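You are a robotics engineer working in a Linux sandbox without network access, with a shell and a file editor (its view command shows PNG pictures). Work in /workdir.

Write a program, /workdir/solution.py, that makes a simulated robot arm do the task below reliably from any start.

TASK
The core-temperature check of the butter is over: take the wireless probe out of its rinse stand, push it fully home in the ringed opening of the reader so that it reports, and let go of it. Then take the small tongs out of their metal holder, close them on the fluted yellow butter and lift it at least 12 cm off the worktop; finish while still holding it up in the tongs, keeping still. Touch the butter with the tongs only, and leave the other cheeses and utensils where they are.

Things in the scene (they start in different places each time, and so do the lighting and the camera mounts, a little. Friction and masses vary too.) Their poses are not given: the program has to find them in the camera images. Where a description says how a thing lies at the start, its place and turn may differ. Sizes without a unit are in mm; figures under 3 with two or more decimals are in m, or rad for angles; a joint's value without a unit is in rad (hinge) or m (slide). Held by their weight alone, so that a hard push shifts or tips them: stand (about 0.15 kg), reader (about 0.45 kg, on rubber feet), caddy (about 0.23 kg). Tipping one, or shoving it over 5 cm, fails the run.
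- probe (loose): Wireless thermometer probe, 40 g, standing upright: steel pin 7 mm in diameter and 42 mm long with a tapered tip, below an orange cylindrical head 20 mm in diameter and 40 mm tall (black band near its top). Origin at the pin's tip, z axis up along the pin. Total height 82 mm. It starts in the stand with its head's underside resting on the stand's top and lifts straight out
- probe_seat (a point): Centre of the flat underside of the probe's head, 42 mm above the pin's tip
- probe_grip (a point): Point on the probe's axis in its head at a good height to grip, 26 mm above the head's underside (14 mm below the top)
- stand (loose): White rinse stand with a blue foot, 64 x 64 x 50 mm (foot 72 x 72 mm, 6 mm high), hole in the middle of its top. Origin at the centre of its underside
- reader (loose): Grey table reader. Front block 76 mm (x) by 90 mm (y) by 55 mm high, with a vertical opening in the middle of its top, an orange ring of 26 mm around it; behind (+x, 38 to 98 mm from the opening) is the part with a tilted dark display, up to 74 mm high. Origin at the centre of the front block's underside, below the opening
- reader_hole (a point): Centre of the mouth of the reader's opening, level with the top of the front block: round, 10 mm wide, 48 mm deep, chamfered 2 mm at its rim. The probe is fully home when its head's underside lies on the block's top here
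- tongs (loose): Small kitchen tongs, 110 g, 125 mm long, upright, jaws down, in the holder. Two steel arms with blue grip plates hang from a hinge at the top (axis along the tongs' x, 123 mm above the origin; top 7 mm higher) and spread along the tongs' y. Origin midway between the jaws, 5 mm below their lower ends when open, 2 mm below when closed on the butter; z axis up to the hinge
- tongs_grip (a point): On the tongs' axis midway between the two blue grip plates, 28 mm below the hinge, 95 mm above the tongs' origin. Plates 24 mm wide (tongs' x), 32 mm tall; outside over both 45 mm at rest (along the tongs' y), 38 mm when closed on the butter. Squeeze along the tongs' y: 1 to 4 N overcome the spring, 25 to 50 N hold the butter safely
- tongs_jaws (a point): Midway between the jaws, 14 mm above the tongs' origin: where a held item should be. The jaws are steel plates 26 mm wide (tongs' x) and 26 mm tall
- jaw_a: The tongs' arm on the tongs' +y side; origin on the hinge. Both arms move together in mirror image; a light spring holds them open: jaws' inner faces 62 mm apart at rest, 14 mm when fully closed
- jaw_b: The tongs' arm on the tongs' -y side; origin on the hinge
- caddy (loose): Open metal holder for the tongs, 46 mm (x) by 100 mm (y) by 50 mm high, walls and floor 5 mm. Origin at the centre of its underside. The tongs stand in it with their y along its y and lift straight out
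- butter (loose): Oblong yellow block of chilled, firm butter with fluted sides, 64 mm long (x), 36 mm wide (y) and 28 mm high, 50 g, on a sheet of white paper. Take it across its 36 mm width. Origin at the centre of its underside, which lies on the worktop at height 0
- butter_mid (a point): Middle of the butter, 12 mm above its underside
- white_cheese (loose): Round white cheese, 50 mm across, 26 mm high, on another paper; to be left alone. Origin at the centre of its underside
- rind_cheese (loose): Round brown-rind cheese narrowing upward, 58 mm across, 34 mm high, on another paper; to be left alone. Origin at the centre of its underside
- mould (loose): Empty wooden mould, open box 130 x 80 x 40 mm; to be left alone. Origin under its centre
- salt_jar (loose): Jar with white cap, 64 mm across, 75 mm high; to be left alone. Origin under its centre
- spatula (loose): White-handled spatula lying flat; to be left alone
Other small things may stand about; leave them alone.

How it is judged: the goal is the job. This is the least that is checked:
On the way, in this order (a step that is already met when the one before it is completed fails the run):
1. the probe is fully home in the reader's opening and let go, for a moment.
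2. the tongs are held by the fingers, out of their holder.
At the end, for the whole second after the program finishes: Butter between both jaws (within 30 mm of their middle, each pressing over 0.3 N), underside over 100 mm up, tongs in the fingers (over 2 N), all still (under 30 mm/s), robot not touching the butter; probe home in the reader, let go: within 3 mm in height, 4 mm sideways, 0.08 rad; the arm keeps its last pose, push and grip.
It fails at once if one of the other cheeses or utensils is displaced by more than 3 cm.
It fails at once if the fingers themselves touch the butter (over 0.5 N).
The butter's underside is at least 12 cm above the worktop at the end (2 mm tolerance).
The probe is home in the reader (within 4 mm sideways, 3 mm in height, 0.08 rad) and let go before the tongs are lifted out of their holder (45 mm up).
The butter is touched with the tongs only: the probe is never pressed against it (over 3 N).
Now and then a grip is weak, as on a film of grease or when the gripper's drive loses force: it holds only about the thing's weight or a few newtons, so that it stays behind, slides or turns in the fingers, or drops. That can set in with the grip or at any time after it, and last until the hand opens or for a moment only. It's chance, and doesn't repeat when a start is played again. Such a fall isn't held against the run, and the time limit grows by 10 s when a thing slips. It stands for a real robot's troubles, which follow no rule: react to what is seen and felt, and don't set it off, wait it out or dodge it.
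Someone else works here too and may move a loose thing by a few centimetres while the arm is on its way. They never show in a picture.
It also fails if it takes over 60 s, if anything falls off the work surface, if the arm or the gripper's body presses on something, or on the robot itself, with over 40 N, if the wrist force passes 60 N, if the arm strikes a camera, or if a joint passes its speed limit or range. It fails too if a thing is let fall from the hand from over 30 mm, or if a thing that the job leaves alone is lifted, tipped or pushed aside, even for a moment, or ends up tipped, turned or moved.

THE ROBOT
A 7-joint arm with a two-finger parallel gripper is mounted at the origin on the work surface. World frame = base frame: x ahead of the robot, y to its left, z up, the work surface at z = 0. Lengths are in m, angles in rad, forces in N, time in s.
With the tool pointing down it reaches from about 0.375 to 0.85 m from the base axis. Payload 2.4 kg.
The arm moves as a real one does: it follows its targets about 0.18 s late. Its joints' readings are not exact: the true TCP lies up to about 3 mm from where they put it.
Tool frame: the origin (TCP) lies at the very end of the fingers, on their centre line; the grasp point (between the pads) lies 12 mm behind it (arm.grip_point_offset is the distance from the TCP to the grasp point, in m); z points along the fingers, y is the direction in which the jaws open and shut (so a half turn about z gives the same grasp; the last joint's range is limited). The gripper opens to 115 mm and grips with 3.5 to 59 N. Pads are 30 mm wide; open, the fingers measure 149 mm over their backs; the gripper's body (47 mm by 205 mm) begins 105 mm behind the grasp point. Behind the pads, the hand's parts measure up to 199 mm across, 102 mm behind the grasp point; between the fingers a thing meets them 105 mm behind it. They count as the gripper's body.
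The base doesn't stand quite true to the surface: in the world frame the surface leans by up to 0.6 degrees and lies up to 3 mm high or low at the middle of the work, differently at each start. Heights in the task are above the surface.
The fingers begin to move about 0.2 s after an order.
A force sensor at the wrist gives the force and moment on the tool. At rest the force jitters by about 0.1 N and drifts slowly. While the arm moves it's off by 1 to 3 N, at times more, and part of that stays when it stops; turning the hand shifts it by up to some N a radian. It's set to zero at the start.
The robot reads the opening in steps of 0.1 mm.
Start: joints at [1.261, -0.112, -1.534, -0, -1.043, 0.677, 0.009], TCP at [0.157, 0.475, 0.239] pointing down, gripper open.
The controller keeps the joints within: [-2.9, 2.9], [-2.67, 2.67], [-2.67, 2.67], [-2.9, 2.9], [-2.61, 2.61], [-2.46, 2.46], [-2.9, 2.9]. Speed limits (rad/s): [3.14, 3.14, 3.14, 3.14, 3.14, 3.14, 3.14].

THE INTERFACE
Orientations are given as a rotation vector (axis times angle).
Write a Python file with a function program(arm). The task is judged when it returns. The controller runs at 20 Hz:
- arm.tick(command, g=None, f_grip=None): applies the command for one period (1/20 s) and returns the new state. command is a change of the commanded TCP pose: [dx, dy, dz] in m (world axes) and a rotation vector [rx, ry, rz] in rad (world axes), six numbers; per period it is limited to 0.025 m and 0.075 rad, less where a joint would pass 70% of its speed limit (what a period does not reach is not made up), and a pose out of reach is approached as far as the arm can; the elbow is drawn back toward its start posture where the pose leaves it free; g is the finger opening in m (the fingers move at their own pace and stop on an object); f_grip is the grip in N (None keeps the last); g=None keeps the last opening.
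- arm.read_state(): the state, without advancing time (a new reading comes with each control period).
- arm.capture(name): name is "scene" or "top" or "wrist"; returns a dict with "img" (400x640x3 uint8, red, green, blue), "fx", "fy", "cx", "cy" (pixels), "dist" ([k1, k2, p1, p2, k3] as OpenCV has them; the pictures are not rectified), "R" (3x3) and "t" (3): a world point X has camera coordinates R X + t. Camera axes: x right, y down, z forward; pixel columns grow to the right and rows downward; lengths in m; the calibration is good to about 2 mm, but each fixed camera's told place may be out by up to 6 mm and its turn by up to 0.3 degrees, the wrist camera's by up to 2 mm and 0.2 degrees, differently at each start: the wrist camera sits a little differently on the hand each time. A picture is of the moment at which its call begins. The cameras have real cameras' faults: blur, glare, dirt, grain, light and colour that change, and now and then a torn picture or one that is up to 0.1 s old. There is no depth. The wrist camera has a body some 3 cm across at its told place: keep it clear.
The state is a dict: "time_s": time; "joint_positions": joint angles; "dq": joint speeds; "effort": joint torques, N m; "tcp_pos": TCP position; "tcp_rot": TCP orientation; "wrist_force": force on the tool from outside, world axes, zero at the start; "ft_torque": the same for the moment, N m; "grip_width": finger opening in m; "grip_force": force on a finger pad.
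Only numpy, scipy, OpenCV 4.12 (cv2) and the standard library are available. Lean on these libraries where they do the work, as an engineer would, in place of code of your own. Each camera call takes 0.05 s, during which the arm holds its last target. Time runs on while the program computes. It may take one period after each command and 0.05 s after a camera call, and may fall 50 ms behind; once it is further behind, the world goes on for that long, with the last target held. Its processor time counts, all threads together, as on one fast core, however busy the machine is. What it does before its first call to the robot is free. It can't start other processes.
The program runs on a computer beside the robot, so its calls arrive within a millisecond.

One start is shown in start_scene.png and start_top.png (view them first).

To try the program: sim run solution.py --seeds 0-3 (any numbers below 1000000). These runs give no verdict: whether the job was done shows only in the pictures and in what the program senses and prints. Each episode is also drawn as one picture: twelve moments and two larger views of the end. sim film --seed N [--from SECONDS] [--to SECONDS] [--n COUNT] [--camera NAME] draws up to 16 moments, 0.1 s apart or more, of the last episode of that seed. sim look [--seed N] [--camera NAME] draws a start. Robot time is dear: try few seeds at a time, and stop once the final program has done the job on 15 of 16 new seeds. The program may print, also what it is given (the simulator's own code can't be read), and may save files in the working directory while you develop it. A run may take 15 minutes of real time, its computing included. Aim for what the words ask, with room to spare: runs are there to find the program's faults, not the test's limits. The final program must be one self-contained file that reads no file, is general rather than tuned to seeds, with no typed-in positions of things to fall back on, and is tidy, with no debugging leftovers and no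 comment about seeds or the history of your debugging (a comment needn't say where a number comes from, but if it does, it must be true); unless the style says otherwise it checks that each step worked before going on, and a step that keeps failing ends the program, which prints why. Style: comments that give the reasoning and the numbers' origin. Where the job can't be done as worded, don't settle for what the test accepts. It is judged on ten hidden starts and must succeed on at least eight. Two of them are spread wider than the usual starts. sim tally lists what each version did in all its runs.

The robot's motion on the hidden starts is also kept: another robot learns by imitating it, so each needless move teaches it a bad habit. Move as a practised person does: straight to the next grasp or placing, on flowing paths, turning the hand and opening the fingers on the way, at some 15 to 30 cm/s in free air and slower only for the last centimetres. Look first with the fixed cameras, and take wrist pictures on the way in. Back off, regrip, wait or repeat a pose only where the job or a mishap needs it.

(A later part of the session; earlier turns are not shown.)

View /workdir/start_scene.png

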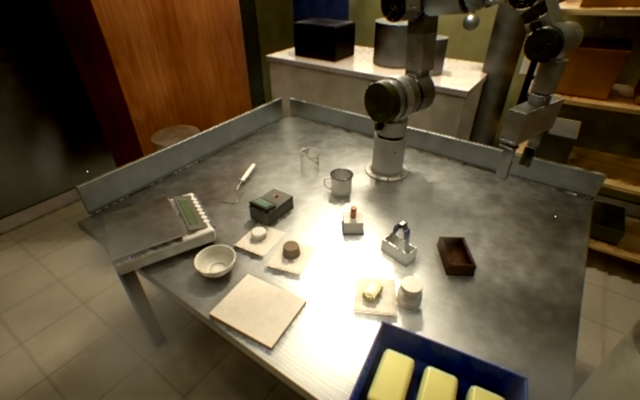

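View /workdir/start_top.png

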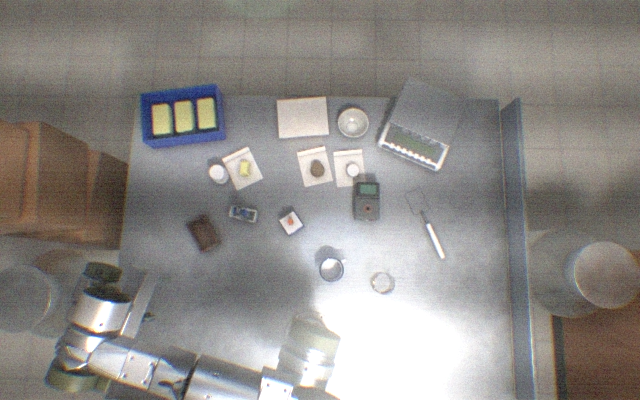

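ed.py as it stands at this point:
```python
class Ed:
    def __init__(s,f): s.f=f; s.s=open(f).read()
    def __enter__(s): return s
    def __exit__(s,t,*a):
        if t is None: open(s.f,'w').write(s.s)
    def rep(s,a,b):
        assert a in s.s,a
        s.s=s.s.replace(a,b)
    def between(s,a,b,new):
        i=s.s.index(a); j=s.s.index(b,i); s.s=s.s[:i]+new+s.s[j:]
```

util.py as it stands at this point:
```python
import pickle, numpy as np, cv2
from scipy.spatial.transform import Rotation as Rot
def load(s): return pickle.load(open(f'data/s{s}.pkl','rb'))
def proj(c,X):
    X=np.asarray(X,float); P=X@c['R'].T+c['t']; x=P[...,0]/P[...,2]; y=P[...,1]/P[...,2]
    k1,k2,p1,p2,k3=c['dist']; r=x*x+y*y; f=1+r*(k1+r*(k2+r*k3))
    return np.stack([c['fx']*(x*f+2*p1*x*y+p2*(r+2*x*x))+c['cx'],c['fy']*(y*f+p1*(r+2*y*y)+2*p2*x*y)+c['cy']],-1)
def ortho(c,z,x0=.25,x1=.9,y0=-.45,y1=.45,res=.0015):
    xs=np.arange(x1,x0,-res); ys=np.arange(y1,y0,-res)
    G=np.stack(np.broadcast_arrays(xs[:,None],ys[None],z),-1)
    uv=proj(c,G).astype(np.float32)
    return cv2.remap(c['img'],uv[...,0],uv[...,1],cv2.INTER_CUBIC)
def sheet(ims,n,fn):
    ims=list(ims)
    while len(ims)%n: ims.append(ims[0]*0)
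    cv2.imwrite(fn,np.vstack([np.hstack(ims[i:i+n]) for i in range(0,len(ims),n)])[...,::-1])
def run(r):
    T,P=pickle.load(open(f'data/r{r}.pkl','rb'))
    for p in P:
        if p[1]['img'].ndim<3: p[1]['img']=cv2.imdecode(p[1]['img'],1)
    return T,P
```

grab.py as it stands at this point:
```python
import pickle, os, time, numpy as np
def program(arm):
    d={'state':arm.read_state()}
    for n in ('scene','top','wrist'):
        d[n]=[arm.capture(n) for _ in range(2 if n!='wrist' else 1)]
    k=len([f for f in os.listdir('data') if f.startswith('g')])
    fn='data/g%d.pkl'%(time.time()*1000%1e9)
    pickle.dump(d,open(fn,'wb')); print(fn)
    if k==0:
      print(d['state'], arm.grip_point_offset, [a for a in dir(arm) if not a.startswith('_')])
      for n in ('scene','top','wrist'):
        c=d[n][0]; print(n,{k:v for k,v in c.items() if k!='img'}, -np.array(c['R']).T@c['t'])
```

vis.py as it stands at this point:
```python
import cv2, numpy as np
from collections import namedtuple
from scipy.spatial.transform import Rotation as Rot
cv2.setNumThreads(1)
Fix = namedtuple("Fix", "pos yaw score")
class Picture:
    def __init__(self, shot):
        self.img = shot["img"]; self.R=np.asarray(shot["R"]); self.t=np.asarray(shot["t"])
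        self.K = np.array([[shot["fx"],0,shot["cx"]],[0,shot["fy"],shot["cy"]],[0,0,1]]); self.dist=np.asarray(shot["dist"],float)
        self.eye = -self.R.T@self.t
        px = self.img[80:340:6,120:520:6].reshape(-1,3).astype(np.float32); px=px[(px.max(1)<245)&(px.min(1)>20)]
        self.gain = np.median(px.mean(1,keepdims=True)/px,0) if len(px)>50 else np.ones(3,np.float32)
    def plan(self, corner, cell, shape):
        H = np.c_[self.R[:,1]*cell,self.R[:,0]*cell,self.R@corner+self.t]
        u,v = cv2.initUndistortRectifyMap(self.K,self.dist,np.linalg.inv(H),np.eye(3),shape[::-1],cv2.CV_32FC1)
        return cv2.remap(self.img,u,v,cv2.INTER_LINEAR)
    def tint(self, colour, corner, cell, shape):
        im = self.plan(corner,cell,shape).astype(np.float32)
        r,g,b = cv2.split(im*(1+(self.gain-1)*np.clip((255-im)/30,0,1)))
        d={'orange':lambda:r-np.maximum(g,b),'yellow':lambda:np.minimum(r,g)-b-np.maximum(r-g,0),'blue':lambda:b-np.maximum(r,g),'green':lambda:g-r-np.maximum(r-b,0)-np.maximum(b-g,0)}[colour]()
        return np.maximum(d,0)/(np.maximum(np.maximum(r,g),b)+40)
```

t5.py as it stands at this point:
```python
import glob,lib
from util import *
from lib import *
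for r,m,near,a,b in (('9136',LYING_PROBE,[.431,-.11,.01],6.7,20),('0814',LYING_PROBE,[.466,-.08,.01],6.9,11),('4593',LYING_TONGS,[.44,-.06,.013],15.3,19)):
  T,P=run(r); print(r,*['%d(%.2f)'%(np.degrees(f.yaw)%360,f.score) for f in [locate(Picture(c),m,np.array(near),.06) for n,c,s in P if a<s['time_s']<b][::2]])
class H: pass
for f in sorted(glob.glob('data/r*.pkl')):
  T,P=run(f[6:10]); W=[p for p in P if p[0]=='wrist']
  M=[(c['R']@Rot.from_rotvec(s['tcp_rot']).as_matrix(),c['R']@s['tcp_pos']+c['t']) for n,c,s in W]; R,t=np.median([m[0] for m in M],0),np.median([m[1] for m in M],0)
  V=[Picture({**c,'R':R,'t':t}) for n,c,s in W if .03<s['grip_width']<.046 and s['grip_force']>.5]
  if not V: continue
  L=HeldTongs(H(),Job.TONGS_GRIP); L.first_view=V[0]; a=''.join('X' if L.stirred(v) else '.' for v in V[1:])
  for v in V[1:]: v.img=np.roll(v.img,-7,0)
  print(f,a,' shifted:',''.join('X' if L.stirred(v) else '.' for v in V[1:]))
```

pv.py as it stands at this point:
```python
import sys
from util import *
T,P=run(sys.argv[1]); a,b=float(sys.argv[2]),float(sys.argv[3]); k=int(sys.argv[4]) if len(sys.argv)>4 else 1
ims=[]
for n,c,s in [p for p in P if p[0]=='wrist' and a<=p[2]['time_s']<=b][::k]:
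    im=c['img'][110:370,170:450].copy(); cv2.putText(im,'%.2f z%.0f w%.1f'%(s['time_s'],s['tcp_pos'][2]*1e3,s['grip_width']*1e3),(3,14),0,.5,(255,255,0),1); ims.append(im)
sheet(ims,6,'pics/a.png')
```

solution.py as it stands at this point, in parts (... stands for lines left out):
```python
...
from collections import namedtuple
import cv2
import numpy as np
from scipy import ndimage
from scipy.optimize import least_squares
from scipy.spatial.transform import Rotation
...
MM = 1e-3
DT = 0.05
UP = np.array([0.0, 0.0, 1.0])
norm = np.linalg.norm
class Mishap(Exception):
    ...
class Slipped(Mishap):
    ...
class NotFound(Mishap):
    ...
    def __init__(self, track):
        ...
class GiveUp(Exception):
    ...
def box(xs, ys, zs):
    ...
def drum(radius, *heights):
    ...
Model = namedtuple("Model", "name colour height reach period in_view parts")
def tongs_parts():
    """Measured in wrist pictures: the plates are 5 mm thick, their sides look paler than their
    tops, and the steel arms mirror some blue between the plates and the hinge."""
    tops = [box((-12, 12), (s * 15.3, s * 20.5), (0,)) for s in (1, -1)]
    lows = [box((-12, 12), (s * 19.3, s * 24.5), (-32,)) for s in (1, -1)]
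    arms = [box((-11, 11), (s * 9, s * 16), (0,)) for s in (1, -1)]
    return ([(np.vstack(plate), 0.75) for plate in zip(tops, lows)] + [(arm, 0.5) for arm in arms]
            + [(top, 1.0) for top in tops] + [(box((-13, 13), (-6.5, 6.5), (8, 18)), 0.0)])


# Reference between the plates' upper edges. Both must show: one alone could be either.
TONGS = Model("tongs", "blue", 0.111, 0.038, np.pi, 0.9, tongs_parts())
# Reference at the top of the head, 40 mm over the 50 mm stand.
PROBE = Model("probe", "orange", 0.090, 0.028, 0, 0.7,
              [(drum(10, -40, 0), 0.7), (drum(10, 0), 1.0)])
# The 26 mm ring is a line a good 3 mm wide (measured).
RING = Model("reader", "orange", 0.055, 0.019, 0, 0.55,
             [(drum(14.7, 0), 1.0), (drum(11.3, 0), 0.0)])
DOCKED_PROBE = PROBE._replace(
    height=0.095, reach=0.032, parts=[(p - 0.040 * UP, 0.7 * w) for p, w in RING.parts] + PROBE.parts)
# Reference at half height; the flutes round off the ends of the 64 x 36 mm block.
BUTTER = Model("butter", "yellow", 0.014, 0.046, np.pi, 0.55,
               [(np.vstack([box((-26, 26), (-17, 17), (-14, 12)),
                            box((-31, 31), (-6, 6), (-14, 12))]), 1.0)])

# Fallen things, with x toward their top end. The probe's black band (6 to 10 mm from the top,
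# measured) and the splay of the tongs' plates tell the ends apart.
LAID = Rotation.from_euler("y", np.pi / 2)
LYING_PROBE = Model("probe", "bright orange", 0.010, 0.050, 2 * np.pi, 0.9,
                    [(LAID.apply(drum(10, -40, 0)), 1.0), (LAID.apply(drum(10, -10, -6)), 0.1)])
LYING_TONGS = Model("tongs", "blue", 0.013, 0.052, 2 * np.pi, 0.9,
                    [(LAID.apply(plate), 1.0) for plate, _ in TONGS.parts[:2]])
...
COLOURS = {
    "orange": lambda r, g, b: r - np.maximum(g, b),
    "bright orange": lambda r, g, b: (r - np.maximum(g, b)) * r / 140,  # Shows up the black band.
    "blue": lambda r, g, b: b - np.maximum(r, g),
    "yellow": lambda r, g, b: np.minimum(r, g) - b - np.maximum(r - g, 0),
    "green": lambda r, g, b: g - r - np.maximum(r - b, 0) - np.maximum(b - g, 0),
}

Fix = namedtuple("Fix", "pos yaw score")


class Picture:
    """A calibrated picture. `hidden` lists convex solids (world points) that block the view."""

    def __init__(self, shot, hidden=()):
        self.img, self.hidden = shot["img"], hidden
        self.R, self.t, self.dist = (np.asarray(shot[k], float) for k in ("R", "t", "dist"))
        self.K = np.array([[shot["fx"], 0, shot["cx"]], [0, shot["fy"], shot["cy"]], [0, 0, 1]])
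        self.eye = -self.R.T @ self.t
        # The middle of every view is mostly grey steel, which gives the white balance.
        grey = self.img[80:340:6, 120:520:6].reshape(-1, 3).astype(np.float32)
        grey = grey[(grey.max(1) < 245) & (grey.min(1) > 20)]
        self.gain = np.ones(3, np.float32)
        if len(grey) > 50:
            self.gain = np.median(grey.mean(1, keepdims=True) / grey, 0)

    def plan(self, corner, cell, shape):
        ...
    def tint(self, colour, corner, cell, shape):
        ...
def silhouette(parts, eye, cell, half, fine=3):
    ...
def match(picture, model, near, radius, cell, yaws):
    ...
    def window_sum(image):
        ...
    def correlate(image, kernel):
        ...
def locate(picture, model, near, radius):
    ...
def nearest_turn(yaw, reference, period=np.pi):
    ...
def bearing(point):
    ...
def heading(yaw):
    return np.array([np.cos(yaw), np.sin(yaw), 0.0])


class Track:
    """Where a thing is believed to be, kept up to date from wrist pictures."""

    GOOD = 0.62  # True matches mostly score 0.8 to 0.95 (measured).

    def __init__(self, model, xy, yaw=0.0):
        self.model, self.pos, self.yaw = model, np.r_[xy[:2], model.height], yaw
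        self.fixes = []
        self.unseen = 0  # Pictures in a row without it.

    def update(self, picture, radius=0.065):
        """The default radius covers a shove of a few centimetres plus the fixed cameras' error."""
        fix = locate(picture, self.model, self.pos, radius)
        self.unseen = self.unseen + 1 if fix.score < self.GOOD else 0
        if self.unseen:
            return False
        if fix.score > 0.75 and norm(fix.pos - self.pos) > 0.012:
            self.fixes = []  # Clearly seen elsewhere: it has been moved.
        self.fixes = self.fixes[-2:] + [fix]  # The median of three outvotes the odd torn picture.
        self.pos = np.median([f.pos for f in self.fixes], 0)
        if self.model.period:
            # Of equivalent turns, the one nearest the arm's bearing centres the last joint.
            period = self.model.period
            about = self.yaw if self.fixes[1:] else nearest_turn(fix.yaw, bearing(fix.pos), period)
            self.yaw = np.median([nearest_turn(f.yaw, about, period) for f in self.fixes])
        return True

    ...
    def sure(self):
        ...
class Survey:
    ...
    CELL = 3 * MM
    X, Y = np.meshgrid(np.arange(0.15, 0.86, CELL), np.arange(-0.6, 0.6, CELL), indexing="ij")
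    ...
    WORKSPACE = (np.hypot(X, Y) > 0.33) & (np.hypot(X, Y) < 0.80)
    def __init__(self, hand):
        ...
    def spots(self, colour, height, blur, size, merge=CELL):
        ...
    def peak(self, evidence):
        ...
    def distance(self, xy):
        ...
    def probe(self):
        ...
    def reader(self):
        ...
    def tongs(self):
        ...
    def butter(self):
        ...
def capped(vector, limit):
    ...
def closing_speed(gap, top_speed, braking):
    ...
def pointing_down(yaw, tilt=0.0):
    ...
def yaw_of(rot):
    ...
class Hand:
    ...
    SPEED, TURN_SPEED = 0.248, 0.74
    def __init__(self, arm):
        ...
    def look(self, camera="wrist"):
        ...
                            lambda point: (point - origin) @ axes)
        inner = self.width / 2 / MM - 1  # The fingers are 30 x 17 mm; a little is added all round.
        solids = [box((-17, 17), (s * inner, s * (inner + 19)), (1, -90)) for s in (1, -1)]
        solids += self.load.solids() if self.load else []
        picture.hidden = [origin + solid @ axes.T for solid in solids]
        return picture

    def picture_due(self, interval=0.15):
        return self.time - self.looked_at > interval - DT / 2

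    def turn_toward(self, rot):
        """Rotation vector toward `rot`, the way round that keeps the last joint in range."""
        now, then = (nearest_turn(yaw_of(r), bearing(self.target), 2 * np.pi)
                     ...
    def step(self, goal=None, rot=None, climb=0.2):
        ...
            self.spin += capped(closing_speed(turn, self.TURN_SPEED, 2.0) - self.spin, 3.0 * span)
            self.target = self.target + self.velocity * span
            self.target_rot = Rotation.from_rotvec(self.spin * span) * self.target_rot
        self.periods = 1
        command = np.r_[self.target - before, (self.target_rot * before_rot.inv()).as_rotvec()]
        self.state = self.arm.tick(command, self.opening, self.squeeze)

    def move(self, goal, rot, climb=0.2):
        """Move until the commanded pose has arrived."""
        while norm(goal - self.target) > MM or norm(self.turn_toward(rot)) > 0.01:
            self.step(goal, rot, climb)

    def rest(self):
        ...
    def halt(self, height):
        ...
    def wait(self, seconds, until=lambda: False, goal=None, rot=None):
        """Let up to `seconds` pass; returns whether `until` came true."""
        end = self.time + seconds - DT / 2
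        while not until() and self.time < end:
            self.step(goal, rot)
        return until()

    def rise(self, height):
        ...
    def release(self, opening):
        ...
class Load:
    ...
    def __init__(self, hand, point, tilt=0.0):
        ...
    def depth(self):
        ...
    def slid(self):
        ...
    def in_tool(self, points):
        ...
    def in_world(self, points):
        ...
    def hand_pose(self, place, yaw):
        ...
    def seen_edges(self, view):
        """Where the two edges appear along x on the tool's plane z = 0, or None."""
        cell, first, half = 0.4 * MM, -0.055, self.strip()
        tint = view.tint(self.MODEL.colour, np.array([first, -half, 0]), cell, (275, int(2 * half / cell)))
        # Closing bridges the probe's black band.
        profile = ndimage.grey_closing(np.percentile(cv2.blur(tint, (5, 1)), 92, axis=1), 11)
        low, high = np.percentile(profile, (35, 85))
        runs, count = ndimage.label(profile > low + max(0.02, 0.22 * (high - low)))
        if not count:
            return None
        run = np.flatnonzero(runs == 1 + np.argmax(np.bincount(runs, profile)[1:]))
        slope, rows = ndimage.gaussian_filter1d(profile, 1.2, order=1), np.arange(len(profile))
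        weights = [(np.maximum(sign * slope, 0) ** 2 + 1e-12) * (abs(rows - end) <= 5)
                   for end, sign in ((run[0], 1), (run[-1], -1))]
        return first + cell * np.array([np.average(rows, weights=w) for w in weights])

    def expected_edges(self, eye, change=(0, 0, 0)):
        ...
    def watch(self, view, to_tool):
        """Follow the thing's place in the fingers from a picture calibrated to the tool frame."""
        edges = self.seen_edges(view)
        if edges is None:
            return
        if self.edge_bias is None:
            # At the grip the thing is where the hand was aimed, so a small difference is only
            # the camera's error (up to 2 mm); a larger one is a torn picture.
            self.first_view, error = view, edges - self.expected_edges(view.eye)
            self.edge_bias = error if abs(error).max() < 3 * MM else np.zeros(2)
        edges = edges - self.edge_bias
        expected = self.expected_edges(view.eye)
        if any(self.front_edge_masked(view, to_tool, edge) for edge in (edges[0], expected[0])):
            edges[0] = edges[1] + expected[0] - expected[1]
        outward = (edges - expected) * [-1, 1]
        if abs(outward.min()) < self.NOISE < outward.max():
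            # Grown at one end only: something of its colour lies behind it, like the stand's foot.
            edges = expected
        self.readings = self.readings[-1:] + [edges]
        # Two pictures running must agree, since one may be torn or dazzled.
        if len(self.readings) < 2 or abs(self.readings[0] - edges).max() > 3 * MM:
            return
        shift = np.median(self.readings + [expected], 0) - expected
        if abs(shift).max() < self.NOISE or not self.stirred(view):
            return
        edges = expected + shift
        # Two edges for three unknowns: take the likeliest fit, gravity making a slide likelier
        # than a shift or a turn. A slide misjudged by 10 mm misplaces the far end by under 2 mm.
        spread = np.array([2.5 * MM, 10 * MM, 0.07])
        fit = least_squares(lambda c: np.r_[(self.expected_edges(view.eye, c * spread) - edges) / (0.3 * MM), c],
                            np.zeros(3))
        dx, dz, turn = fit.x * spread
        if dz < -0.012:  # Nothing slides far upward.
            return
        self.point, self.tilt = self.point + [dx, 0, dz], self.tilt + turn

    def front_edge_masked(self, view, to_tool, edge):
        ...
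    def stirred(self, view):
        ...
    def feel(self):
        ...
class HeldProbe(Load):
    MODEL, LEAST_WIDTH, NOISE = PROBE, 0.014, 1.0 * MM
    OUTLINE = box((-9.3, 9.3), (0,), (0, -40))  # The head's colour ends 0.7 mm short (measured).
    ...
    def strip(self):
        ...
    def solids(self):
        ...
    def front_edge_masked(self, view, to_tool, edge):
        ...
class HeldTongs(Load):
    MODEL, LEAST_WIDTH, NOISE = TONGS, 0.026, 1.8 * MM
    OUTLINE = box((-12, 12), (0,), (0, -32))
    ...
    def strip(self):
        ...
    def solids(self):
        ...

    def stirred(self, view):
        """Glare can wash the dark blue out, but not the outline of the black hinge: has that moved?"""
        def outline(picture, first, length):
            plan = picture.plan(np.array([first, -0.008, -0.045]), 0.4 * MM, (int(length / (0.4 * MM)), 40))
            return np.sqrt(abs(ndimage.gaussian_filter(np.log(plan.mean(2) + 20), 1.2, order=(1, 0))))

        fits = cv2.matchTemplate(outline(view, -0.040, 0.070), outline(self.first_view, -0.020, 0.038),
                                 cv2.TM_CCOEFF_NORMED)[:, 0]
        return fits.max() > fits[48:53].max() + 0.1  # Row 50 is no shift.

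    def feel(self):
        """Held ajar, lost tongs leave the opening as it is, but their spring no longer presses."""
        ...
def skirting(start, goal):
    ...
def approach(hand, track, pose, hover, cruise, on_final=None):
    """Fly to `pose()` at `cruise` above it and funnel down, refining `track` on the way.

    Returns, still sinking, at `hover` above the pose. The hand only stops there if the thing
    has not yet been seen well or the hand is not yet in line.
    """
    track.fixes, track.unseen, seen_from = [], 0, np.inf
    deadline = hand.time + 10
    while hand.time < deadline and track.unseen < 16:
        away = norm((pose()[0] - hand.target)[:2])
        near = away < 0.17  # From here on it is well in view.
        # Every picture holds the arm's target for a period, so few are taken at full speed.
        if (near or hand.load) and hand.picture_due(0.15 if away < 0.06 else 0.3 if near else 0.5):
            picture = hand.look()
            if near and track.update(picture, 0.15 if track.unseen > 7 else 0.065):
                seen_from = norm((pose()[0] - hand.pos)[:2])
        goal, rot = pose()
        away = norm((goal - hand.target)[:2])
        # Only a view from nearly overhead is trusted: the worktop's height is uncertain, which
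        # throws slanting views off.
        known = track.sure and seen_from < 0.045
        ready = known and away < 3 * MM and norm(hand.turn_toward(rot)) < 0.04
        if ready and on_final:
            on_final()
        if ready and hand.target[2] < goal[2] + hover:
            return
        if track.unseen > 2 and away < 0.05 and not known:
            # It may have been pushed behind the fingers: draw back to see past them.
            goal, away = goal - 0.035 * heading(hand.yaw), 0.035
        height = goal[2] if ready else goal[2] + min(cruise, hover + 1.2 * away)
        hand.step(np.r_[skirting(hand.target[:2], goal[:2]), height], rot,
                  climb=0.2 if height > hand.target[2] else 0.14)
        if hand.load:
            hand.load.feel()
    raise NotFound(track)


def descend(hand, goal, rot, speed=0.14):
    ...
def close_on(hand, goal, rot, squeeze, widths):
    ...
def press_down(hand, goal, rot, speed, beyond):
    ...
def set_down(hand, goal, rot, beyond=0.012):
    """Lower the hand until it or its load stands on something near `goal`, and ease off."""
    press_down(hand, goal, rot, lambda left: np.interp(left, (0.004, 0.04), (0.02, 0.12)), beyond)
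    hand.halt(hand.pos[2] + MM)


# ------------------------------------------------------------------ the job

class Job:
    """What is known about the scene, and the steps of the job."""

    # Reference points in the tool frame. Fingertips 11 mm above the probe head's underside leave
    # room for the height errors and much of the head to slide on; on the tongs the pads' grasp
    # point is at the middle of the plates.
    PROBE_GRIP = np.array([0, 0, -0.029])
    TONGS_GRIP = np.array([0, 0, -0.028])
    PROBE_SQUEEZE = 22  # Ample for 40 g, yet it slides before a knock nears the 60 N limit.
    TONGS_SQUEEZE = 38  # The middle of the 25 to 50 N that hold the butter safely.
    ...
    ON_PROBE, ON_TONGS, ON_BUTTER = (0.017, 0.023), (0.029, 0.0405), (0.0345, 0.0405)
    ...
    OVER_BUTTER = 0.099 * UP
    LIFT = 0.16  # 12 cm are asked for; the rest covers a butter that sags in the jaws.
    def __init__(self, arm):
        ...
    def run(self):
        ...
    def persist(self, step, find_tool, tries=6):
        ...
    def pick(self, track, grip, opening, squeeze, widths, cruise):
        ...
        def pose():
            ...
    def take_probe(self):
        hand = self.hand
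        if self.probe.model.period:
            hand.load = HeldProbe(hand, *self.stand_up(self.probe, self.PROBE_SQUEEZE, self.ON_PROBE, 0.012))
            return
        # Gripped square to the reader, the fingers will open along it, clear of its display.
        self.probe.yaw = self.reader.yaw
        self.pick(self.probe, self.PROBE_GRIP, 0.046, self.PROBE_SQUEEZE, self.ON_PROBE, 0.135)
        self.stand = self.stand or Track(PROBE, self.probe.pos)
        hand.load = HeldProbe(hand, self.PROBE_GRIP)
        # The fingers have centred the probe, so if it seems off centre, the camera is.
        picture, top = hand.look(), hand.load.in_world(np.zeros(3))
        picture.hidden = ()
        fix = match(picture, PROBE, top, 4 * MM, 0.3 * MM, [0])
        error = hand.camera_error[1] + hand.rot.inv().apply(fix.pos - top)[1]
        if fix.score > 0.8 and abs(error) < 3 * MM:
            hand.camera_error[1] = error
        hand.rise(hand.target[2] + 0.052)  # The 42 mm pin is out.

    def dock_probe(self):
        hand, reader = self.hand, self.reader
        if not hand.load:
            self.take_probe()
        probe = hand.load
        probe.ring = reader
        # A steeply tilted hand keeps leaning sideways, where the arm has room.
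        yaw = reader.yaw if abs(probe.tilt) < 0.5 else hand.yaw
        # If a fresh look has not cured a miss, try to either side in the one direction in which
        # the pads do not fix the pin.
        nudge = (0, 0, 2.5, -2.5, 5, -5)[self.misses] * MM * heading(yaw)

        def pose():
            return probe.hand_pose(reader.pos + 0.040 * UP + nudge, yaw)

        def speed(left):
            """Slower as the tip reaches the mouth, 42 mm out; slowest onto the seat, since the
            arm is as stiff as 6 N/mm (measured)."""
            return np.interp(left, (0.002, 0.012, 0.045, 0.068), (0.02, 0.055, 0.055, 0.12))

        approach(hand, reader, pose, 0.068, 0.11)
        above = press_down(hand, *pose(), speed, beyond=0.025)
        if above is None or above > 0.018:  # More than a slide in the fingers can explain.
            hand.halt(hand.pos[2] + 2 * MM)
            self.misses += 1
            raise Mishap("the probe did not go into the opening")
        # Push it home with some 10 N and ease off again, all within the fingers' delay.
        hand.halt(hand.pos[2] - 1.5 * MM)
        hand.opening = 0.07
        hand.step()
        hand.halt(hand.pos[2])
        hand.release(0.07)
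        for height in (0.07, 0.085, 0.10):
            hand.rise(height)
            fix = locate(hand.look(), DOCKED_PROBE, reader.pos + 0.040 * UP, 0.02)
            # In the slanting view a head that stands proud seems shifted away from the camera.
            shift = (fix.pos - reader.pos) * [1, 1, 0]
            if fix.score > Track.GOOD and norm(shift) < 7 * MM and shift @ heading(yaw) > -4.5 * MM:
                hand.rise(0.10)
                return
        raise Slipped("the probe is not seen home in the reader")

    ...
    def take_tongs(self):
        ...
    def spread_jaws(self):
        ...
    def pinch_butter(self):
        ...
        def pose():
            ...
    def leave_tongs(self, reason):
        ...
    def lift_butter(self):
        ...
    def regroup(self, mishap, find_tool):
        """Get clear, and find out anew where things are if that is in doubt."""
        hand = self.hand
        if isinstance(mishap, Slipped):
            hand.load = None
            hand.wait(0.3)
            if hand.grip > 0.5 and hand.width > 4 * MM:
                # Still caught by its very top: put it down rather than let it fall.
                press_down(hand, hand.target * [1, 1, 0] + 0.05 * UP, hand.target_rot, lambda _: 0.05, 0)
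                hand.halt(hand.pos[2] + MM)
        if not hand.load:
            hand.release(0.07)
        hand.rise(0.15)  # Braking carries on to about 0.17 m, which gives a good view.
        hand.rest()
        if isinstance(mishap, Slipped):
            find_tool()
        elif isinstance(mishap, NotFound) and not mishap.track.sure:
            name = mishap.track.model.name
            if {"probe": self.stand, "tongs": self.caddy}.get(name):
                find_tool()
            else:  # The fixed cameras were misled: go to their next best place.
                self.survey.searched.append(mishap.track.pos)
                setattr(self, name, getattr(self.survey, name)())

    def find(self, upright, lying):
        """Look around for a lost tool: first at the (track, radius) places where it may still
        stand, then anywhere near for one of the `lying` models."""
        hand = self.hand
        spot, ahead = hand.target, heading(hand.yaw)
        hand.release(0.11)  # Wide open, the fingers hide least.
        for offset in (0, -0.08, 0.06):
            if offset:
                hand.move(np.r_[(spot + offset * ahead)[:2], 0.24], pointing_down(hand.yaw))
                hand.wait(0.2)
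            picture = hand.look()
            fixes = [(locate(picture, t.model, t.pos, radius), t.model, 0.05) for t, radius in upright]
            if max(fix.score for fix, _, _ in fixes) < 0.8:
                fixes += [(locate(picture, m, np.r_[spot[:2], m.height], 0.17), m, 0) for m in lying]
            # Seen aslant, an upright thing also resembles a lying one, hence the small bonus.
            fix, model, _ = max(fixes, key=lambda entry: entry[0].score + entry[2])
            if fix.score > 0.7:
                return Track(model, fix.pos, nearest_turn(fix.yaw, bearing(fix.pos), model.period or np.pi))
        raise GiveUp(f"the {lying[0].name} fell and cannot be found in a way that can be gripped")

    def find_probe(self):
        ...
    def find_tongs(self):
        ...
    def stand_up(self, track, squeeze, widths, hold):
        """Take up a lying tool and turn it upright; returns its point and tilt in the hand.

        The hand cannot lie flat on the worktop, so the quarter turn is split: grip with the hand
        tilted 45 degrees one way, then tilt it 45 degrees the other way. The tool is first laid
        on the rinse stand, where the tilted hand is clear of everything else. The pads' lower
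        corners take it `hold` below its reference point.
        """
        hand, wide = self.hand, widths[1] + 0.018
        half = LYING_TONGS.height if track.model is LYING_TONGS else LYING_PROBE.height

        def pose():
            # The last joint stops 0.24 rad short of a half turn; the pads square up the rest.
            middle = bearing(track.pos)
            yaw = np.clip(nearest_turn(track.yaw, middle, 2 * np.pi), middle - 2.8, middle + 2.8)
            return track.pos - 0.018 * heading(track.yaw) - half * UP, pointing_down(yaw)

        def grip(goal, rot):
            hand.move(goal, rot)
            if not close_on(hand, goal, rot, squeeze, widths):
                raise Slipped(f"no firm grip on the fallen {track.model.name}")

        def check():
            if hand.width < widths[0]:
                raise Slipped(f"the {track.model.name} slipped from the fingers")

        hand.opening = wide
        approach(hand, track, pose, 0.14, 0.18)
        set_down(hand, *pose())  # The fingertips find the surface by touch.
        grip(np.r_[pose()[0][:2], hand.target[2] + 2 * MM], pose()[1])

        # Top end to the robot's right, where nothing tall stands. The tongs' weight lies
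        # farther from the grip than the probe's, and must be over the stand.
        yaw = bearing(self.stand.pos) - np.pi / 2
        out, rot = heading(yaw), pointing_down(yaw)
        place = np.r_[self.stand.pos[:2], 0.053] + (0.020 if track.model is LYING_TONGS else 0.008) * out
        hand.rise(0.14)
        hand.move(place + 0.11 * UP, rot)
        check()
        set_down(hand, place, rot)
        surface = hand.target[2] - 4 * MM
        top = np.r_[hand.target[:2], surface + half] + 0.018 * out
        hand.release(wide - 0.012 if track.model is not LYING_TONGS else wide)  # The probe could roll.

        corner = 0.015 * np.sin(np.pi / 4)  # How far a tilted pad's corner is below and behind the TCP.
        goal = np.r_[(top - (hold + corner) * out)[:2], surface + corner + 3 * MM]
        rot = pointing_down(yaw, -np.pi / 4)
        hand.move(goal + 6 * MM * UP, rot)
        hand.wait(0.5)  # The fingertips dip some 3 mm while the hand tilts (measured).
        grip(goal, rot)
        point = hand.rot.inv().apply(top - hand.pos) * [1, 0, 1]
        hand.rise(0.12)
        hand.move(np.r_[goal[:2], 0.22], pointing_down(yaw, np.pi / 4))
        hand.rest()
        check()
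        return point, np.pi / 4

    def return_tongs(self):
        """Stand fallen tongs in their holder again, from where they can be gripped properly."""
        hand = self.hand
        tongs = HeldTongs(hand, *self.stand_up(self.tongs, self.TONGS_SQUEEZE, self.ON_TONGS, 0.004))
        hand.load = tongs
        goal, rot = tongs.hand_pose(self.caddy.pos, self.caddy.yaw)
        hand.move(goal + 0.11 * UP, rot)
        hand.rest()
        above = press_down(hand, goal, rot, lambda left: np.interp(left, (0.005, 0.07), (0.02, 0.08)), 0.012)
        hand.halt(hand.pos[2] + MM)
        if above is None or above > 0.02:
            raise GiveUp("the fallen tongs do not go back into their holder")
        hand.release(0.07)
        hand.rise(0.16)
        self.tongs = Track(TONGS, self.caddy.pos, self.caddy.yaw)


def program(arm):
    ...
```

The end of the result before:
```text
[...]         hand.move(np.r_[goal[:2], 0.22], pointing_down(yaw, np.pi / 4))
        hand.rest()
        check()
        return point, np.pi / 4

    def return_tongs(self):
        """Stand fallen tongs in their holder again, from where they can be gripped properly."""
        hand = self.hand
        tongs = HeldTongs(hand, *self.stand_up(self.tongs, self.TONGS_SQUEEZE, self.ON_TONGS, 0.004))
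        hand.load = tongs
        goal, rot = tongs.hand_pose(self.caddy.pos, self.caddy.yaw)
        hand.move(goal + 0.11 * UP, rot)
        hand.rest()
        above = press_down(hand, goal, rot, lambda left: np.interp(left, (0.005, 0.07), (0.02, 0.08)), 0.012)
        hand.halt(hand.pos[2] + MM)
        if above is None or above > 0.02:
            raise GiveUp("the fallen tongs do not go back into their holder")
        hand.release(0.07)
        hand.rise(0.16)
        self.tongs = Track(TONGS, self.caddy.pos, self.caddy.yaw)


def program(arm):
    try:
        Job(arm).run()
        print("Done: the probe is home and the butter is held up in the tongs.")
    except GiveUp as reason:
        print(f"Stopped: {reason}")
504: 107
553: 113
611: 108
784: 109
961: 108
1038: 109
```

```bash
cd /workdir; python3 - <<'E'
from ed import Ed
with Ed('solution.py') as e:
    e.rep("""        if not hand.load:
            hand.release(0.07)
""","""        if not hand.load:
            hand.release(min(hand.width + 0.024, 0.08))  # Enough for shut tongs to spring open.
""")
    e.rep("Ample for 40 g, yet it slides before a knock nears the 60 N limit.","Ample for its 40 g and for the push home.")
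    e.rep("def __init__(self, shot, hidden=()):\n        self.img, self.hidden = shot[\"img\"], hidden","def __init__(self, shot):\n        self.img, self.hidden = shot[\"img\"], ()")
    e.rep('''    def update(self, picture, radius=0.065):
        """The default radius covers a shove of a few centimetres plus the fixed cameras' error."""
        fix = locate(picture, self.model, self.pos, radius)''','''    def update(self, picture):
        """Returns whether the thing was seen."""
        # 65 mm cover a shove of a few centimetres plus the fixed cameras' error.
        fix = locate(picture, self.model, self.pos, 0.065 if self.unseen < 8 else 0.15)''')
    e.rep("track.update(picture, 0.15 if track.unseen > 7 else 0.065)","track.update(picture)")
    e.rep("interval=0.15","interval")
    e.rep("def move(self, goal, rot, climb=0.2)","def move(self, goal, rot)"); e.rep("self.step(goal, rot, climb)\n\n    def rest","self.step(goal, rot)\n\n    def rest")
    e.rep("        tint = view.tint(self.MODEL.colour, np.array([first, -half, 0]), cell, (275, int(2 * half / cell)))","        shape = int(-2 * first / cell), int(2 * half / cell)\n        tint = view.tint(self.MODEL.colour, np.array([first, -half, 0]), cell, shape)")
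    e.between("        fit = least_squares","        if dz <",'''
        def misfit(change):
            return np.r_[(self.expected_edges(view.eye, change * spread) - edges) / (0.3 * MM), change]

        dx, dz, turn = least_squares(misfit, np.zeros(3)).x * spread
''')
    e.rep("""first, length):
            plan = picture.plan(np.array([first, -0.008, -0.045]), 0.4 * MM, (int(length / (0.4 * MM)), 40))""","""first, rows):
            plan = picture.plan(np.array([first, -0.008, -0.045]), 0.4 * MM, (rows, 40))""")
    e.rep("-0.040, 0.070), outline(self.first_view, -0.020, 0.038)","-0.040, 175), outline(self.first_view, -0.020, 95)")
    e.rep("""        if self.probe.model.period:
            hand.load = HeldProbe(hand, *self.stand_up(self.probe, self.PROBE_SQUEEZE, self.ON_PROBE, 0.012))""","""        if self.probe.model.period:  # Only a lying probe has a direction.
            point, tilt = self.stand_up(self.probe, self.PROBE_SQUEEZE, self.ON_PROBE, hold=0.012)
            hand.load = HeldProbe(hand, point, tilt)""")
    e.rep("""        tongs = HeldTongs(hand, *self.stand_up(self.tongs, self.TONGS_SQUEEZE, self.ON_TONGS, 0.004))
        hand.load = tongs""","""        point, tilt = self.stand_up(self.tongs, self.TONGS_SQUEEZE, self.ON_TONGS, hold=0.004)
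        tongs = hand.load = HeldTongs(hand, point, tilt)""")
    e.rep("                return Track(model, fix.pos, nearest_turn(fix.yaw, bearing(fix.pos), model.period or np.pi))","                yaw = nearest_turn(fix.yaw, bearing(fix.pos), model.period or np.pi)\n                return Track(model, fix.pos, yaw)")
    e.rep("(0.02, 0.08)), 0.012)","(0.02, 0.08)),\n                           beyond=0.012)")
    e.rep("""LYING_PROBE.height

""","""LYING_PROBE.height
        to_middle = 0.018  # From the reference point to about the middle of the head or the plates.

""")
    e.rep("track.pos - 0.018 * heading","track.pos - to_middle * heading"); e.rep("+ 0.018 * out","+ to_middle * out")
    e.rep("surface = hand.target[2] - 4 * MM","surface = hand.target[2] - 4 * MM  # Gripped 3 mm up, and eased off by 1 mm.")
    e.rep("hand.release(wide - 0.012 if track.model is not LYING_TONGS else wide)  # The probe could roll.","hand.release(wide if track.model is LYING_TONGS else 0.029)  # Keeps the probe from rolling.")
    e.rep("""    (measured).
    \"\"\"
""","""    (measured).

    Each kind gives its MODEL, the OUTLINE of its coloured part, the NOISE below which an edge's
    shift is ignored, the LEAST_WIDTH of the fingers while they hold it, the half-width of the
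    strip() in which it is seen, and the solids() with which it blocks the view.
    \"\"\"
""")
E
python3 -c "
from util import *
import glob
for f in glob.glob('data/r*.pkl'):
  T,P=pickle.load(open(f,'rb')); n,c,s=P[0]
  if n=='wrist': print((Rot.from_rotvec(s['tcp_rot']).inv().apply(-c['R'].T@c['t']-s['tcp_pos'])*1e3).round(1),end='')
"; echo; grep -n '\blog(' solution.py; sim run solution.py --seeds 100-107 | grep -v drawn | sed 's/peaks.*limit)//'; sim tally | tail -2
```

```text
[ -75.6   -7.5 -194.9][ -75.6   -7.5 -194.9][ -75.6   -7.5 -194.9][ -75.6   -7.5 -194.9][ -75.6   -7.5 -194.9][ -75.6   -7.5 -194.9][ -75.6   -7.5 -194.9][ -75.6   -7.5 -194.9][ -75.6   -7.5 -194.9][ -75.6   -7.5 -194.9][ -75.6   -7.5 -194.9][ -75.6   -7.5 -194.9][ -75.6   -7.5 -194.9][ -75.6   -7.5 -194.9][ -75.6   -7.5 -194.9][ -75.6   -7.5 -194.9][ -75.6   -7.5 -194.9][ -75.6   -7.5 -194.9][ -75.6   -7.5 -194.9]
620:            return np.sqrt(abs(ndimage.gaussian_filter(np.log(plan.mean(2) + 20), 1.2, order=(1, 0))))
seed 100: ran (18.1 s)
  : {'wrist_N': 12.01, 'joint_speed': 0.2}
  printed:
    Done: the probe is home and the butter is held up in the tongs.
seed 101: ran (18.1 s)
  : {'wrist_N': 10.7, 'joint_speed': 0.23}
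  printed:
    Done: the probe is home and the butter is held up in the tongs.
seed 102: ran (17.85 s)
  : {'wrist_N': 14.94, 'joint_speed': 0.19}; upsets: ['reader was moved 26 mm at 5.3 s']
  printed:
    Done: the probe is home and the butter is held up in the tongs.
seed 103: ran (19.0 s)
  : {'wrist_N': 11.47, 'joint_speed': 0.34}; upsets: ['reader was moved 18 mm at 5.7 s']
  printed:
    Done: the probe is home and the butter is held up in the tongs.
seed 104: ran (17.15 s)
  : {'wrist_N': 14.22, 'joint_speed': 0.26}
  printed:
    Done: the probe is home and the butter is held up in the tongs.
seed 105: ran (17.9 s)
  : {'wrist_N': 11.19, 'joint_speed': 0.32}; upsets: ['reader was moved 29 mm at 6.1 s']
  printed:
    Done: the probe is home and the butter is held up in the tongs.
seed 106: ran (17.95 s)
  : {'wrist_N': 11.87, 'joint_speed': 0.34}
  printed:
    Done: the probe is home and the butter is held up in the tongs.
seed 107: ran (22.55 s)
  : {'wrist_N': 12.46, 'joint_speed': 0.33}
  printed:
    13.4 s: the wrist camera does not find the tongs
    Done: the probe is home and the butter is held up in the tongs.
8 run
version 16, dev.py: 1 runs, on seeds 32; peak wrist force 13 N, highest fall 61 mm, largest shift of a thing to be left alone 0 mm
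version 17, solution.py as it stands: 8 runs, on seeds 100-107; peak wrist force 15 N, highest fall 0 mm, largest shift of a thing to be left alone 0 mm
```

```bash
cd /workdir; sed -i 's/if k==0:/if False:/' grab.py; sim run grab.py --seeds 107,200-214 | grep -o 'data/g.*' > gl.txt; cat > t7.py <<'E'
import glob
from util import *
from solution import *
np.set_printoptions(precision=2,suppress=True)
class H:
    def __init__(s,d): s.d=d
    def look(s,n): return Picture(s.d[n])
D=[{n:pickle.load(open(f,'rb'))[n][0] for n in ('top','scene')} for f in open('gl.txt').read().split()+['data/s%d.pkl'%i for i in range(12)]]+[{n:c for n,c,s in run(f[6:10])[1][:3]} for f in sorted(glob.glob('data/r*'))]
pickle.dump(D,open('data/all.pk','wb'))
for i,d in enumerate(D[:16]):
  S=Survey(H(d)); o=[]
  for a in (("orange", 0.075, 0.005, 0.035),("green", 0.066, 0.010, 0.070),("yellow", 0.022, 0.010, 0.070),("blue", 0.100, 0.005, 0.040,0.015)):
    e=S.spots(*a); e2=e*(S.distance(S.peak(e))>.07); o.append(e.max()/e2.max())
  print(i,np.array(o),S.peak(e),S.peak(e2))
d=D[0]; sheet([ortho(d[n],.1,.15,.9,-.56,.56) for n in ('top','scene')],2,'pics/a.png')
E
python3 t7.py
```

View /workdir/pics/a.png

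```bash
cd /workdir; cp $(ls -t pics/film_*_107.png | tail -1) pics/b.png
```

View /workdir/pics/b.png

```text
0 [ 3.49 11.71  7.35  1.12] [0.4  0.42] [0.53 0.26]
1 [2.37 8.42 6.7  3.68] [0.5  0.21] [0.42 0.41]
2 [1.97 8.33 7.06 3.99] [0.42 0.09] [0.72 0.35]
3 [2.12 6.47 3.8  2.82] [0.51 0.25] [0.4  0.43]
4 [2.07 8.7  4.13 1.45] [0.46 0.22] [0.44 0.44]
5 [ 2.76 13.99  5.01  2.25] [0.47 0.32] [ 0.42 -0.37]
6 [2.48 7.8  6.05 4.48] [0.49 0.32] [0.52 0.39]
7 [3.13 7.46 3.12 2.3 ] [0.47 0.09] [0.47 0.47]
8 [2.1  7.26 5.93 2.95] [0.53 0.26] [0.64 0.15]
9 [1.57 2.44 4.34 2.54] [0.39 0.29] [0.73 0.34]
10 [ 2.35 12.    4.88  4.18] [0.48 0.25] [0.72 0.35]
11 [2.02 6.22 2.85 3.84] [0.48 0.13] [0.33 0.42]
12 [3.75 9.04 6.8  2.04] [0.42 0.16] [0.43 0.43]
13 [2.42 6.1  5.07 3.08] [0.45 0.32] [0.38 0.42]
14 [2.44 6.2  5.49 4.14] [0.41 0.28] [0.37 0.33]
15 [1.86 7.45 4.12 2.38] [0.49 0.19] [ 0.68 -0.28]
```

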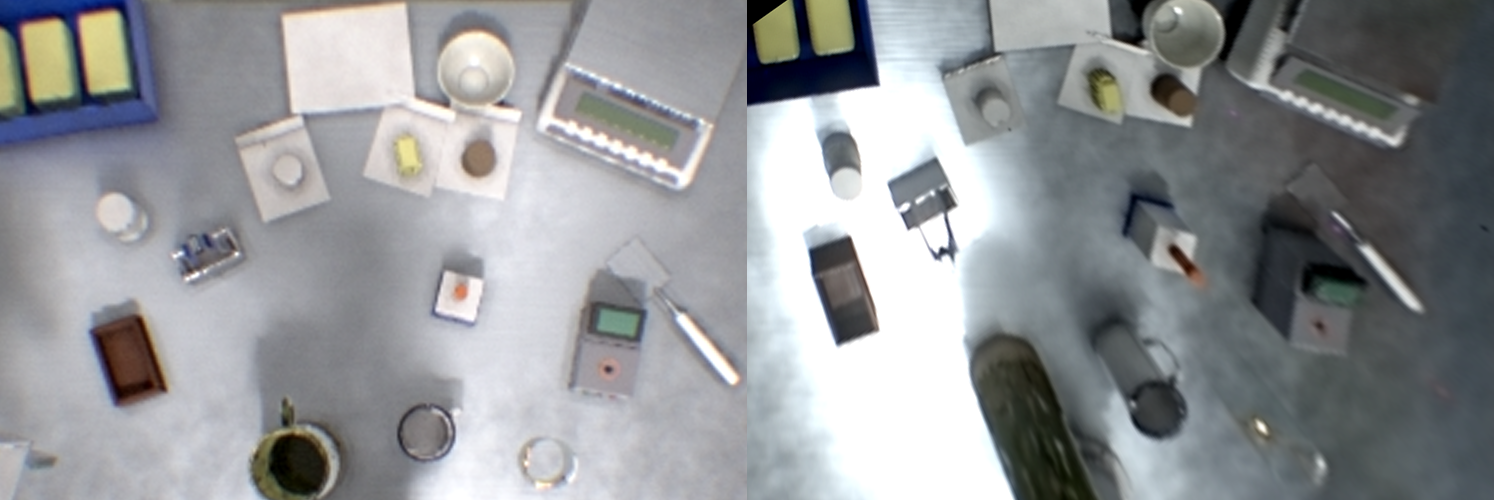

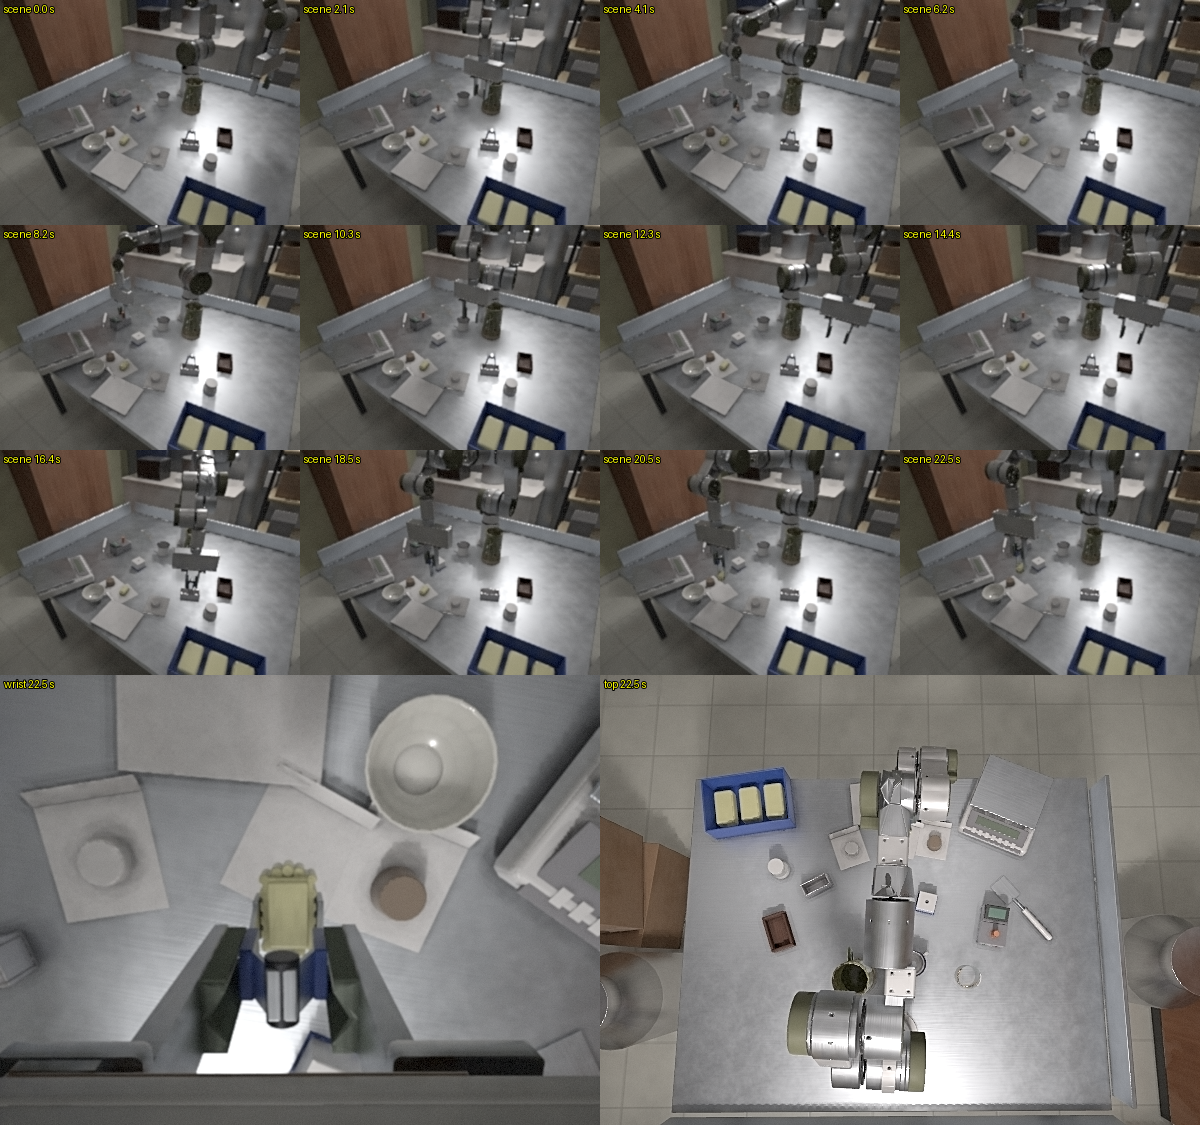

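```bash
cd /workdir; cat > t8.py <<'E'
from util import *
from solution import *
import time
class H:
    def __init__(s,d): s.d=d
    def look(s,n): return Picture(s.d[n])
R=[]
for i,d in enumerate(pickle.load(open('data/all.pk','rb'))):
  S=Survey(H(d)); e=S.spots("blue", 0.100, 0.005, 0.040,0.015); o=[]; t=time.time()
  warm=cv2.dilate(cv2.GaussianBlur(S.pictures[0].tint('orange',np.array([.15,-.6,.1]),.003,S.X.shape),(0,0),3),np.ones((13,13),np.uint8))
  e2=e/(1+(warm/.08)**2); p=S.peak(e2); far=S.distance(p)>.07
  f=match(S.pictures[0],TONGS,np.r_[p,.111],.015,.003,np.arange(0,np.pi,np.radians(10)))
  print(i,p.round(2),'%.1f -> %.1f'%((e*~far).max()/(e*far).max(),e2.max()/(e2*far).max()),round(np.degrees(nearest_turn(f.yaw,0))),round(f.score,2),end=' | ' if i%2==0 else '\n')
E
python3 t8.py
```

```text
0 [0.54 0.26] 0.9 -> 1.5 30 0.76 | 1 [0.5  0.21] 3.7 -> 4.7 -20 0.86
2 [0.42 0.09] 4.0 -> 4.0 -10 0.87 | 3 [0.51 0.24] 2.8 -> 3.2 0 0.83
4 [0.46 0.22] 1.4 -> 2.1 30 0.8 | 5 [0.47 0.32] 2.2 -> 2.2 -10 0.53
6 [0.5  0.32] 4.3 -> 4.3 30 0.81 | 7 [0.47 0.09] 2.3 -> 3.9 10 0.87
8 [0.53 0.26] 3.0 -> 3.2 0 0.83 | 9 [0.39 0.29] 2.5 -> 2.5 20 0.88
10 [0.48 0.25] 4.2 -> 4.4 0 0.77 | 11 [0.48 0.14] 3.8 -> 5.5 -20 0.86
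12 [0.42 0.16] 2.0 -> 3.2 -20 0.84 | 13 [0.45 0.31] 3.1 -> 3.4 30 0.63
14 [0.41 0.29] 4.6 -> 4.3 20 0.77 | 15 [0.49 0.19] 2.4 -> 3.1 10 0.78
16 [0.47 0.23] 3.4 -> 3.4 -20 0.77 | 17 [0.49 0.35] 2.7 -> 3.7 0 0.83
18 [0.45 0.36] 3.2 -> 4.0 20 0.72 | 19 [0.5  0.17] 2.2 -> 2.1 30 0.7
20 [0.48 0.2 ] 2.5 -> 2.5 -10 0.86 | 21 [0.52 0.2 ] 2.5 -> 2.5 20 0.75
22 [0.51 0.34] 1.8 -> 2.5 20 0.82 | 23 [0.39 0.31] 3.0 -> 3.8 0 0.87
24 [0.55 0.24] 2.1 -> 2.1 0 0.86 | 25 [0.52 0.3 ] 3.0 -> 2.7 20 0.76
26 [0.54 0.22] 2.4 -> 3.3 20 0.77 | 27 [0.52 0.13] 3.2 -> 3.2 20 0.86
28 [0.54 0.22] 2.3 -> 3.1 20 0.75 | 29 [0.47 0.3 ] 2.2 -> 2.2 10 0.73
30 [0.35 0.31] 4.2 -> 4.4 30 0.85 | 31 [0.54 0.31] 3.4 -> 4.2 20 0.76
32 [0.5  0.17] 2.2 -> 2.1 30 0.7 | 33 [0.51 0.33] 4.5 -> 5.1 0 0.86
34 [0.58 0.23] 3.1 -> 3.6 10 0.65 | 35 [0.48 0.22] 3.2 -> 3.1 10 0.79
36 [0.43 0.3 ] 1.9 -> 1.9 -30 0.87 | 37 [0.41 0.25] 2.8 -> 2.8 20 0.84
38 [0.5  0.25] 4.5 -> 4.4 10 0.78 | 39 [0.51 0.34] 1.5 -> 2.1 20 0.84
40 [0.52 0.13] 3.7 -> 4.2 20 0.86 | 41 [0.41 0.24] 3.1 -> 4.0 -20 0.89
42 [0.47 0.23] 3.6 -> 3.7 -20 0.77 | 43 [0.52 0.2 ] 2.5 -> 2.5 20 0.74
44 [0.41 0.23] 4.1 -> 4.2 -10 0.85 | 45 [0.55 0.24] 2.3 -> 2.2 0 0.87
46 [0.56 0.19] 3.9 -> 4.4 0 0.83 | 47 [0.44 0.2 ] 2.9 -> 3.1 0 0.85
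48 [0.4  0.29] 2.2 -> 2.3 -20 0.7 | 49 [0.49 0.35] 2.8 -> 3.7 0 0.83
50 [0.49 0.28] 4.8 -> 5.0 0 0.86 | 51 [0.43 0.29] 2.0 -> 2.2 10 0.48
52 [0.43 0.23] 2.6 -> 2.6 -20 0.84 | 53 [0.45 0.36] 3.1 -> 3.9 20 0.7
54 [0.48 0.2 ] 2.8 -> 2.8 -10 0.86 | 55 [0.42 0.16] 5.1 -> 5.2 -10 0.82
56 [0.46 0.22] 3.8 -> 4.4 0 0.8 | 57 [0.39 0.32] 3.1 -> 3.9 10 0.86
```

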